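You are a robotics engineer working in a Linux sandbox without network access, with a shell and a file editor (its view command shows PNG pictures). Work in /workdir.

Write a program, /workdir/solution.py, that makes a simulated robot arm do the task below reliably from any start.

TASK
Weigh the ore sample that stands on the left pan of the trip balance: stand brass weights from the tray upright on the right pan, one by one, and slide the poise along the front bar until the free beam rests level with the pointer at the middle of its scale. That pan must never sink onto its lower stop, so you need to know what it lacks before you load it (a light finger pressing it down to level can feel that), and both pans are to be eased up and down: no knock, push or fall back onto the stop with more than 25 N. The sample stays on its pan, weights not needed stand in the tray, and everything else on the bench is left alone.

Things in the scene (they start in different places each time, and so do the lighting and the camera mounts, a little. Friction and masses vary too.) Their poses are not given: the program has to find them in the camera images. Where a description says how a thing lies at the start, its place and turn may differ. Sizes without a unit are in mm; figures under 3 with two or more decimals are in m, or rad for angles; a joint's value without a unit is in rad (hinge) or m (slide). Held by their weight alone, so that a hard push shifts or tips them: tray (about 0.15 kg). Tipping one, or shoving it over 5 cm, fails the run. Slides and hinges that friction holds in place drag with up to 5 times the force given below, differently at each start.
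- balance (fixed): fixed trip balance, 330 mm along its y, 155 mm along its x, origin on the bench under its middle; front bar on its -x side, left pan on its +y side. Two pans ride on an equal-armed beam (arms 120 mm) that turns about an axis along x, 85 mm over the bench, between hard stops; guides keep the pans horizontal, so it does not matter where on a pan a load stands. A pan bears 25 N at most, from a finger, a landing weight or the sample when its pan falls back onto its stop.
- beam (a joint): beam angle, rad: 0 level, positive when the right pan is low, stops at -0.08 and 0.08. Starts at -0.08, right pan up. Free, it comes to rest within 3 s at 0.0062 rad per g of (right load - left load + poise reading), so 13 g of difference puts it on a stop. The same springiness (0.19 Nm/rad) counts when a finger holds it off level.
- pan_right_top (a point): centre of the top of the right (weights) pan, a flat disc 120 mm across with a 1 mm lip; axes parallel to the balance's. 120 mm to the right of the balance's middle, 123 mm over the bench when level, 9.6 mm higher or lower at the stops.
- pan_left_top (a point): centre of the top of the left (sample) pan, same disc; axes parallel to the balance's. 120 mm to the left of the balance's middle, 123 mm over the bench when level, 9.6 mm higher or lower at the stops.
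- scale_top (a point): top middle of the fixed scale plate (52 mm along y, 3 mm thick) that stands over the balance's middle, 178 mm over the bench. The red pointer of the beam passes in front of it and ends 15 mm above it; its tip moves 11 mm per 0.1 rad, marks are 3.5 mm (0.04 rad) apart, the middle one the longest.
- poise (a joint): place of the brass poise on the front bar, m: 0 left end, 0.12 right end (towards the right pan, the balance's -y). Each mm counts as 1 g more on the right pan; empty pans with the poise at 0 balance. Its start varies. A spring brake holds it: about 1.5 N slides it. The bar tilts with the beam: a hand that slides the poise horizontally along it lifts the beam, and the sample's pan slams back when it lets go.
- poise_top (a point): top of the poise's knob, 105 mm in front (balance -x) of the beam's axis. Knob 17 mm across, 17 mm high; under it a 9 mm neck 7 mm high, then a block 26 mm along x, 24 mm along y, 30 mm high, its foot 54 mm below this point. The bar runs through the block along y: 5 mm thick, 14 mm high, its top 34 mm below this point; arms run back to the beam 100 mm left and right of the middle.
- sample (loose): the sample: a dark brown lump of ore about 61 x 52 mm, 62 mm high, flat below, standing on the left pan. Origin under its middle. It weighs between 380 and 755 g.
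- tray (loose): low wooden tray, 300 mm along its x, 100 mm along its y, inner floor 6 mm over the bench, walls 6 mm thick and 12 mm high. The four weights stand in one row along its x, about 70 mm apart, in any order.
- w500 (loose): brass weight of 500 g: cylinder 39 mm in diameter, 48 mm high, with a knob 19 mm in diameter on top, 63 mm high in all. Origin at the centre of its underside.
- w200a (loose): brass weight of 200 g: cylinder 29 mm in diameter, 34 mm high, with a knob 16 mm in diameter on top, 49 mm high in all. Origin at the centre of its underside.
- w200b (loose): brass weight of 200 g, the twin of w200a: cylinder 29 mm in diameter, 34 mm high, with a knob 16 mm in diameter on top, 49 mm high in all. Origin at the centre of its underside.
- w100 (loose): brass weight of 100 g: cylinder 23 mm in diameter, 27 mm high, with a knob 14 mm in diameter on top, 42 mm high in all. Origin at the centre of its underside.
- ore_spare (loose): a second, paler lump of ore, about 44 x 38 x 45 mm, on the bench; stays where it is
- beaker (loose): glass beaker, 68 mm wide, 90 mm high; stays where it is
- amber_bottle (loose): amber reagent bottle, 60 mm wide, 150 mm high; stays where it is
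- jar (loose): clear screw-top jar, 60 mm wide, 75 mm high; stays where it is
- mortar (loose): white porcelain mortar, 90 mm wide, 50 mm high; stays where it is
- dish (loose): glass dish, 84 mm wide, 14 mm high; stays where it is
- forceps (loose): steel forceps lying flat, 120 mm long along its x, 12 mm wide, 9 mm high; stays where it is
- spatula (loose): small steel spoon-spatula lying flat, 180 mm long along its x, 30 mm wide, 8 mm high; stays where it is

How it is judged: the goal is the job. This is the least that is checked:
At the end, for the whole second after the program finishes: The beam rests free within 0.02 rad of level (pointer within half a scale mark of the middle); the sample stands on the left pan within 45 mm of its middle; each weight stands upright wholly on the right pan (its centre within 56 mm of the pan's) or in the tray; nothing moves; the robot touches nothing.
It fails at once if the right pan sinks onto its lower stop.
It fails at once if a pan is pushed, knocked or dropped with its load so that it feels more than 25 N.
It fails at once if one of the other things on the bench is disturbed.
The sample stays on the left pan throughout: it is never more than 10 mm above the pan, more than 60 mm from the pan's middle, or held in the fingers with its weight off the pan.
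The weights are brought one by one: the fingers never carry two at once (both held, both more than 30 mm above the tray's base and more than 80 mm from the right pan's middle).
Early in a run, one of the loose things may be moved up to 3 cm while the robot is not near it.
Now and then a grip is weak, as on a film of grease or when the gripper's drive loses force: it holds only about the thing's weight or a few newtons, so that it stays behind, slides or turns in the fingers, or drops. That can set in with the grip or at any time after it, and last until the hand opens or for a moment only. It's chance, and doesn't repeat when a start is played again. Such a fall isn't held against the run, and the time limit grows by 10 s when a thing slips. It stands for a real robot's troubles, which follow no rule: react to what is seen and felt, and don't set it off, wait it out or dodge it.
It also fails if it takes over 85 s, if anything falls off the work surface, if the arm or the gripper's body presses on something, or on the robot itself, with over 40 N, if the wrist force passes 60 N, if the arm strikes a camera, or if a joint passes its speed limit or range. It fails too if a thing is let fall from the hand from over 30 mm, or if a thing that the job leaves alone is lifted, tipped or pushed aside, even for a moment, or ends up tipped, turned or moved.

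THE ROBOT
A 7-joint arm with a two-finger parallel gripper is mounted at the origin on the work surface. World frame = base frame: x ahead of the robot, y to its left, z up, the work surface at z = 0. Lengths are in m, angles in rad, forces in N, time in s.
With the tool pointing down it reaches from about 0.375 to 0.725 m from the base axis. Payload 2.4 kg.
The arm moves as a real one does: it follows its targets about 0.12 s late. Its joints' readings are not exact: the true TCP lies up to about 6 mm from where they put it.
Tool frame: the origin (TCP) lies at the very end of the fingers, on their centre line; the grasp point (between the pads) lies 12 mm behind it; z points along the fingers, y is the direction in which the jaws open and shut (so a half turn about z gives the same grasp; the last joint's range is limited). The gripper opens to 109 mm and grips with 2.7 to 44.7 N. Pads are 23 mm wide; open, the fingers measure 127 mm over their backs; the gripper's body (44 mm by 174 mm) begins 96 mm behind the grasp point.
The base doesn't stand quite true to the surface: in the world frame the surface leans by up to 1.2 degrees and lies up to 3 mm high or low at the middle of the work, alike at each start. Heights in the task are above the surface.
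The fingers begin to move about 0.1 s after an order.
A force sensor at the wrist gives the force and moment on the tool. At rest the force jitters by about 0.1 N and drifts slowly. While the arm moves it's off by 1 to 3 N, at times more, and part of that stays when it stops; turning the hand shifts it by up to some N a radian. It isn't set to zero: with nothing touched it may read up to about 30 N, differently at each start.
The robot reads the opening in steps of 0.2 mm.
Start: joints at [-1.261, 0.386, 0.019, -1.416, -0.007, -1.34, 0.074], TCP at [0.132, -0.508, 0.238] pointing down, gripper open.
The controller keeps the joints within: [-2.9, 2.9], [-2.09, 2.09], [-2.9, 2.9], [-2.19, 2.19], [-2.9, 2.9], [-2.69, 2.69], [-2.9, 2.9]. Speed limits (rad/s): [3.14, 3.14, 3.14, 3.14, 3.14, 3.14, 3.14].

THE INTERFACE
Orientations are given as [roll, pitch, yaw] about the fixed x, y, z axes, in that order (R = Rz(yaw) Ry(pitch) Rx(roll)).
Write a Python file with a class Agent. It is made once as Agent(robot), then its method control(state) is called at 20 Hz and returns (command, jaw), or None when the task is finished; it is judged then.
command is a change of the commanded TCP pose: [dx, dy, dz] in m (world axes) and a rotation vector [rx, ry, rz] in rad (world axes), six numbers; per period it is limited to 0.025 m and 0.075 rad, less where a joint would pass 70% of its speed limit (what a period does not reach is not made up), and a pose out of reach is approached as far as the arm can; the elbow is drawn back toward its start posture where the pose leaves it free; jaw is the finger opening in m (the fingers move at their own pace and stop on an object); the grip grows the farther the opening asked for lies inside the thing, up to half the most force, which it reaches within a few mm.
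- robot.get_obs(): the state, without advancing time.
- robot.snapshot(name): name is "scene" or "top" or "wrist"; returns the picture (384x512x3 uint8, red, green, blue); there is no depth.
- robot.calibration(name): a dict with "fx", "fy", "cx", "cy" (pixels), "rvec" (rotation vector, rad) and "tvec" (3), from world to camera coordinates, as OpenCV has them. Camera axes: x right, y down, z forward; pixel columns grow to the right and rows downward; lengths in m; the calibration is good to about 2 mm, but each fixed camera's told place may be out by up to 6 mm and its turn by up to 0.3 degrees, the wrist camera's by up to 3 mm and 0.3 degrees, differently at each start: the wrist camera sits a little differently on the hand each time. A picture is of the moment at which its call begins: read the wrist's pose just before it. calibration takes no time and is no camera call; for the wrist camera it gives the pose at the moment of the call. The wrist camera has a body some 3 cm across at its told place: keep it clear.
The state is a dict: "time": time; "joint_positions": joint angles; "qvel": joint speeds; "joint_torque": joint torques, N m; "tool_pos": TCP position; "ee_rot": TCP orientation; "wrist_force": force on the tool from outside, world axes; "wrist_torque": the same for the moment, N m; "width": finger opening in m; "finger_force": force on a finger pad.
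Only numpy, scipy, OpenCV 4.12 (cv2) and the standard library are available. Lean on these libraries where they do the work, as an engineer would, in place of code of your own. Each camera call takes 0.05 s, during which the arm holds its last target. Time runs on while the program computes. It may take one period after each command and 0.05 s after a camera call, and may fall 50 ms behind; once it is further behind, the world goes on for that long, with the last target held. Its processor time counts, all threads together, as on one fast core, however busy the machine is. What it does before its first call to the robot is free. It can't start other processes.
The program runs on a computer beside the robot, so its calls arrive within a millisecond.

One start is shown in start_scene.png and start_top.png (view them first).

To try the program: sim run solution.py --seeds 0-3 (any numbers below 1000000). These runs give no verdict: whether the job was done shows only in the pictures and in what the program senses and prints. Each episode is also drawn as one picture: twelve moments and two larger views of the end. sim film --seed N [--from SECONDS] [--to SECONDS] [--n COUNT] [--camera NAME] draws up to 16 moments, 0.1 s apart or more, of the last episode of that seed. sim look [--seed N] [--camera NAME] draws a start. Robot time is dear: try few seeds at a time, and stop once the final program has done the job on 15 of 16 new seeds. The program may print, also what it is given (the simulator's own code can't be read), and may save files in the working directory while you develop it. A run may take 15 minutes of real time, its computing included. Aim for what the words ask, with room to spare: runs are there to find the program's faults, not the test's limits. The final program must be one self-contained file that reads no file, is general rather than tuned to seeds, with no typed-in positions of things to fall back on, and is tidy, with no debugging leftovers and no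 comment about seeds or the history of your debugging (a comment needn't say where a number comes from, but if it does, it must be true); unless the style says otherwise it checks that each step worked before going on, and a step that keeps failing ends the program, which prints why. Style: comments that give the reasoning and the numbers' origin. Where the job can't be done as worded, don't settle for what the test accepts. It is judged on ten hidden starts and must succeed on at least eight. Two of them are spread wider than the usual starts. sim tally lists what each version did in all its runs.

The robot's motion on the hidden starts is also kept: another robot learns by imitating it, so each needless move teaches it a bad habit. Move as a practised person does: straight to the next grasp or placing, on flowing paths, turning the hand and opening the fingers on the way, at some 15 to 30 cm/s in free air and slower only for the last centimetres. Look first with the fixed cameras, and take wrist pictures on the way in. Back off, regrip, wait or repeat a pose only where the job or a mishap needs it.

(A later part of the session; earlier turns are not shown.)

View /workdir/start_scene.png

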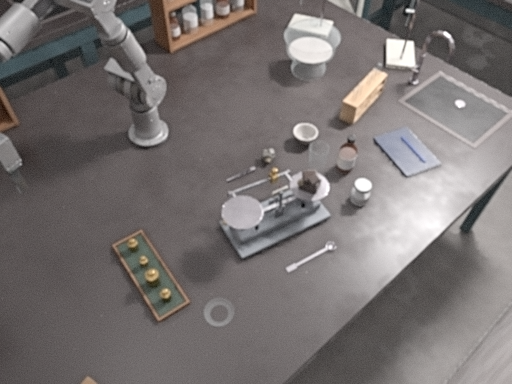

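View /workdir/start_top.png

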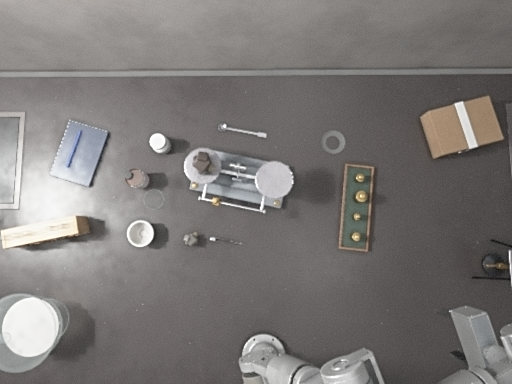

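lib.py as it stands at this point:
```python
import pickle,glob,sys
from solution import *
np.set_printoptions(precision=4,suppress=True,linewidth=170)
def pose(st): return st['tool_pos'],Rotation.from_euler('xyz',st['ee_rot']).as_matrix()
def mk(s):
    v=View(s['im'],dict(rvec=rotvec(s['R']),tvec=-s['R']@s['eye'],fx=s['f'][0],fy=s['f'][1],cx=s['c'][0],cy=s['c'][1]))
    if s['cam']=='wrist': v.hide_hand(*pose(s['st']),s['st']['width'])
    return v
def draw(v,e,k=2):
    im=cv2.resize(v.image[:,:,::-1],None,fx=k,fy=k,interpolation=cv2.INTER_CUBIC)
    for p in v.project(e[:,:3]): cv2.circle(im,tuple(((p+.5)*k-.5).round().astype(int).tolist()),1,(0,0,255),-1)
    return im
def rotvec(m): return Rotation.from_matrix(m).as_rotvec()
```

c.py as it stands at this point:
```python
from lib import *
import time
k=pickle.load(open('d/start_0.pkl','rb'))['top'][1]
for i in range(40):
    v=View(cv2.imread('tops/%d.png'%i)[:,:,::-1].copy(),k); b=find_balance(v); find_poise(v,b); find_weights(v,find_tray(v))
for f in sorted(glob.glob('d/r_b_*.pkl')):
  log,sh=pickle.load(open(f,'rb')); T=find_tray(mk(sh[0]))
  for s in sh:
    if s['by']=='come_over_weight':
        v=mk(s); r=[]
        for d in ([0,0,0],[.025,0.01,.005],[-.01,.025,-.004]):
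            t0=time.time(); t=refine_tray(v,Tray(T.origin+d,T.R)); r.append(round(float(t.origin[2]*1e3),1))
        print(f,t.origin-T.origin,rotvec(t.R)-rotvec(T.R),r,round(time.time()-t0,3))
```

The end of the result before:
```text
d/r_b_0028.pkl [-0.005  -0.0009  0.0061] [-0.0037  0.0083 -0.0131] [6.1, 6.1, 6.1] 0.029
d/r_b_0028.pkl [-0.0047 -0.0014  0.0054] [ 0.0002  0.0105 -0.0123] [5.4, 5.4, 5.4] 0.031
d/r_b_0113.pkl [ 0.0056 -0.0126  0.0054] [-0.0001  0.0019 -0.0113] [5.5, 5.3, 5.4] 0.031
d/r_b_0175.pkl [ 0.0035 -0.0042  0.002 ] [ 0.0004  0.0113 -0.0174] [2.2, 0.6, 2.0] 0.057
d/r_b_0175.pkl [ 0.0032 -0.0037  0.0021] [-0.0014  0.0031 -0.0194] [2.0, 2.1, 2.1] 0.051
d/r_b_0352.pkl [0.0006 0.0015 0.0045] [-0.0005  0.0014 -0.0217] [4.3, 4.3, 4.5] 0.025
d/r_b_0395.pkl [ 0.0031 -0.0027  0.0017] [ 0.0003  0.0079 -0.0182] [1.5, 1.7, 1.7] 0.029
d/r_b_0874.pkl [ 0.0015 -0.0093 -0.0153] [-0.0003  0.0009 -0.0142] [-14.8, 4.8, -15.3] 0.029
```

```bash
cd /workdir; cat > c.py <<'E'
from lib import *
log,sh=pickle.load(open('d/r_b_0874.pkl','rb')); T=find_tray(mk(sh[0]))
s=[s for s in sh if s['by']=='come_over_weight'][0]; v=mk(s)
t1=follow_rim(v,T,0.044, 0.004, span(0.03, 0.03)); t2=follow_rim(v, t1, 0.0045, 0.0015, span(0.045, 0.015), span(0.009, 0.003)); print(t1.origin,t2.origin)
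w=np.clip((v.smooth[...,0]-v.smooth[...,1])*5,0,255).astype(np.uint8)
cv2.imwrite('m.png',np.hstack([draw(v,t2.edges()),cv2.resize(cv2.merge([w]*3),None,fx=2,fy=2)]))
E
python3 c.py
```

View /workdir/m.png

```text
[ 0.5365 -0.2965  0.    ] [ 0.5365 -0.2965 -0.009 ]
```

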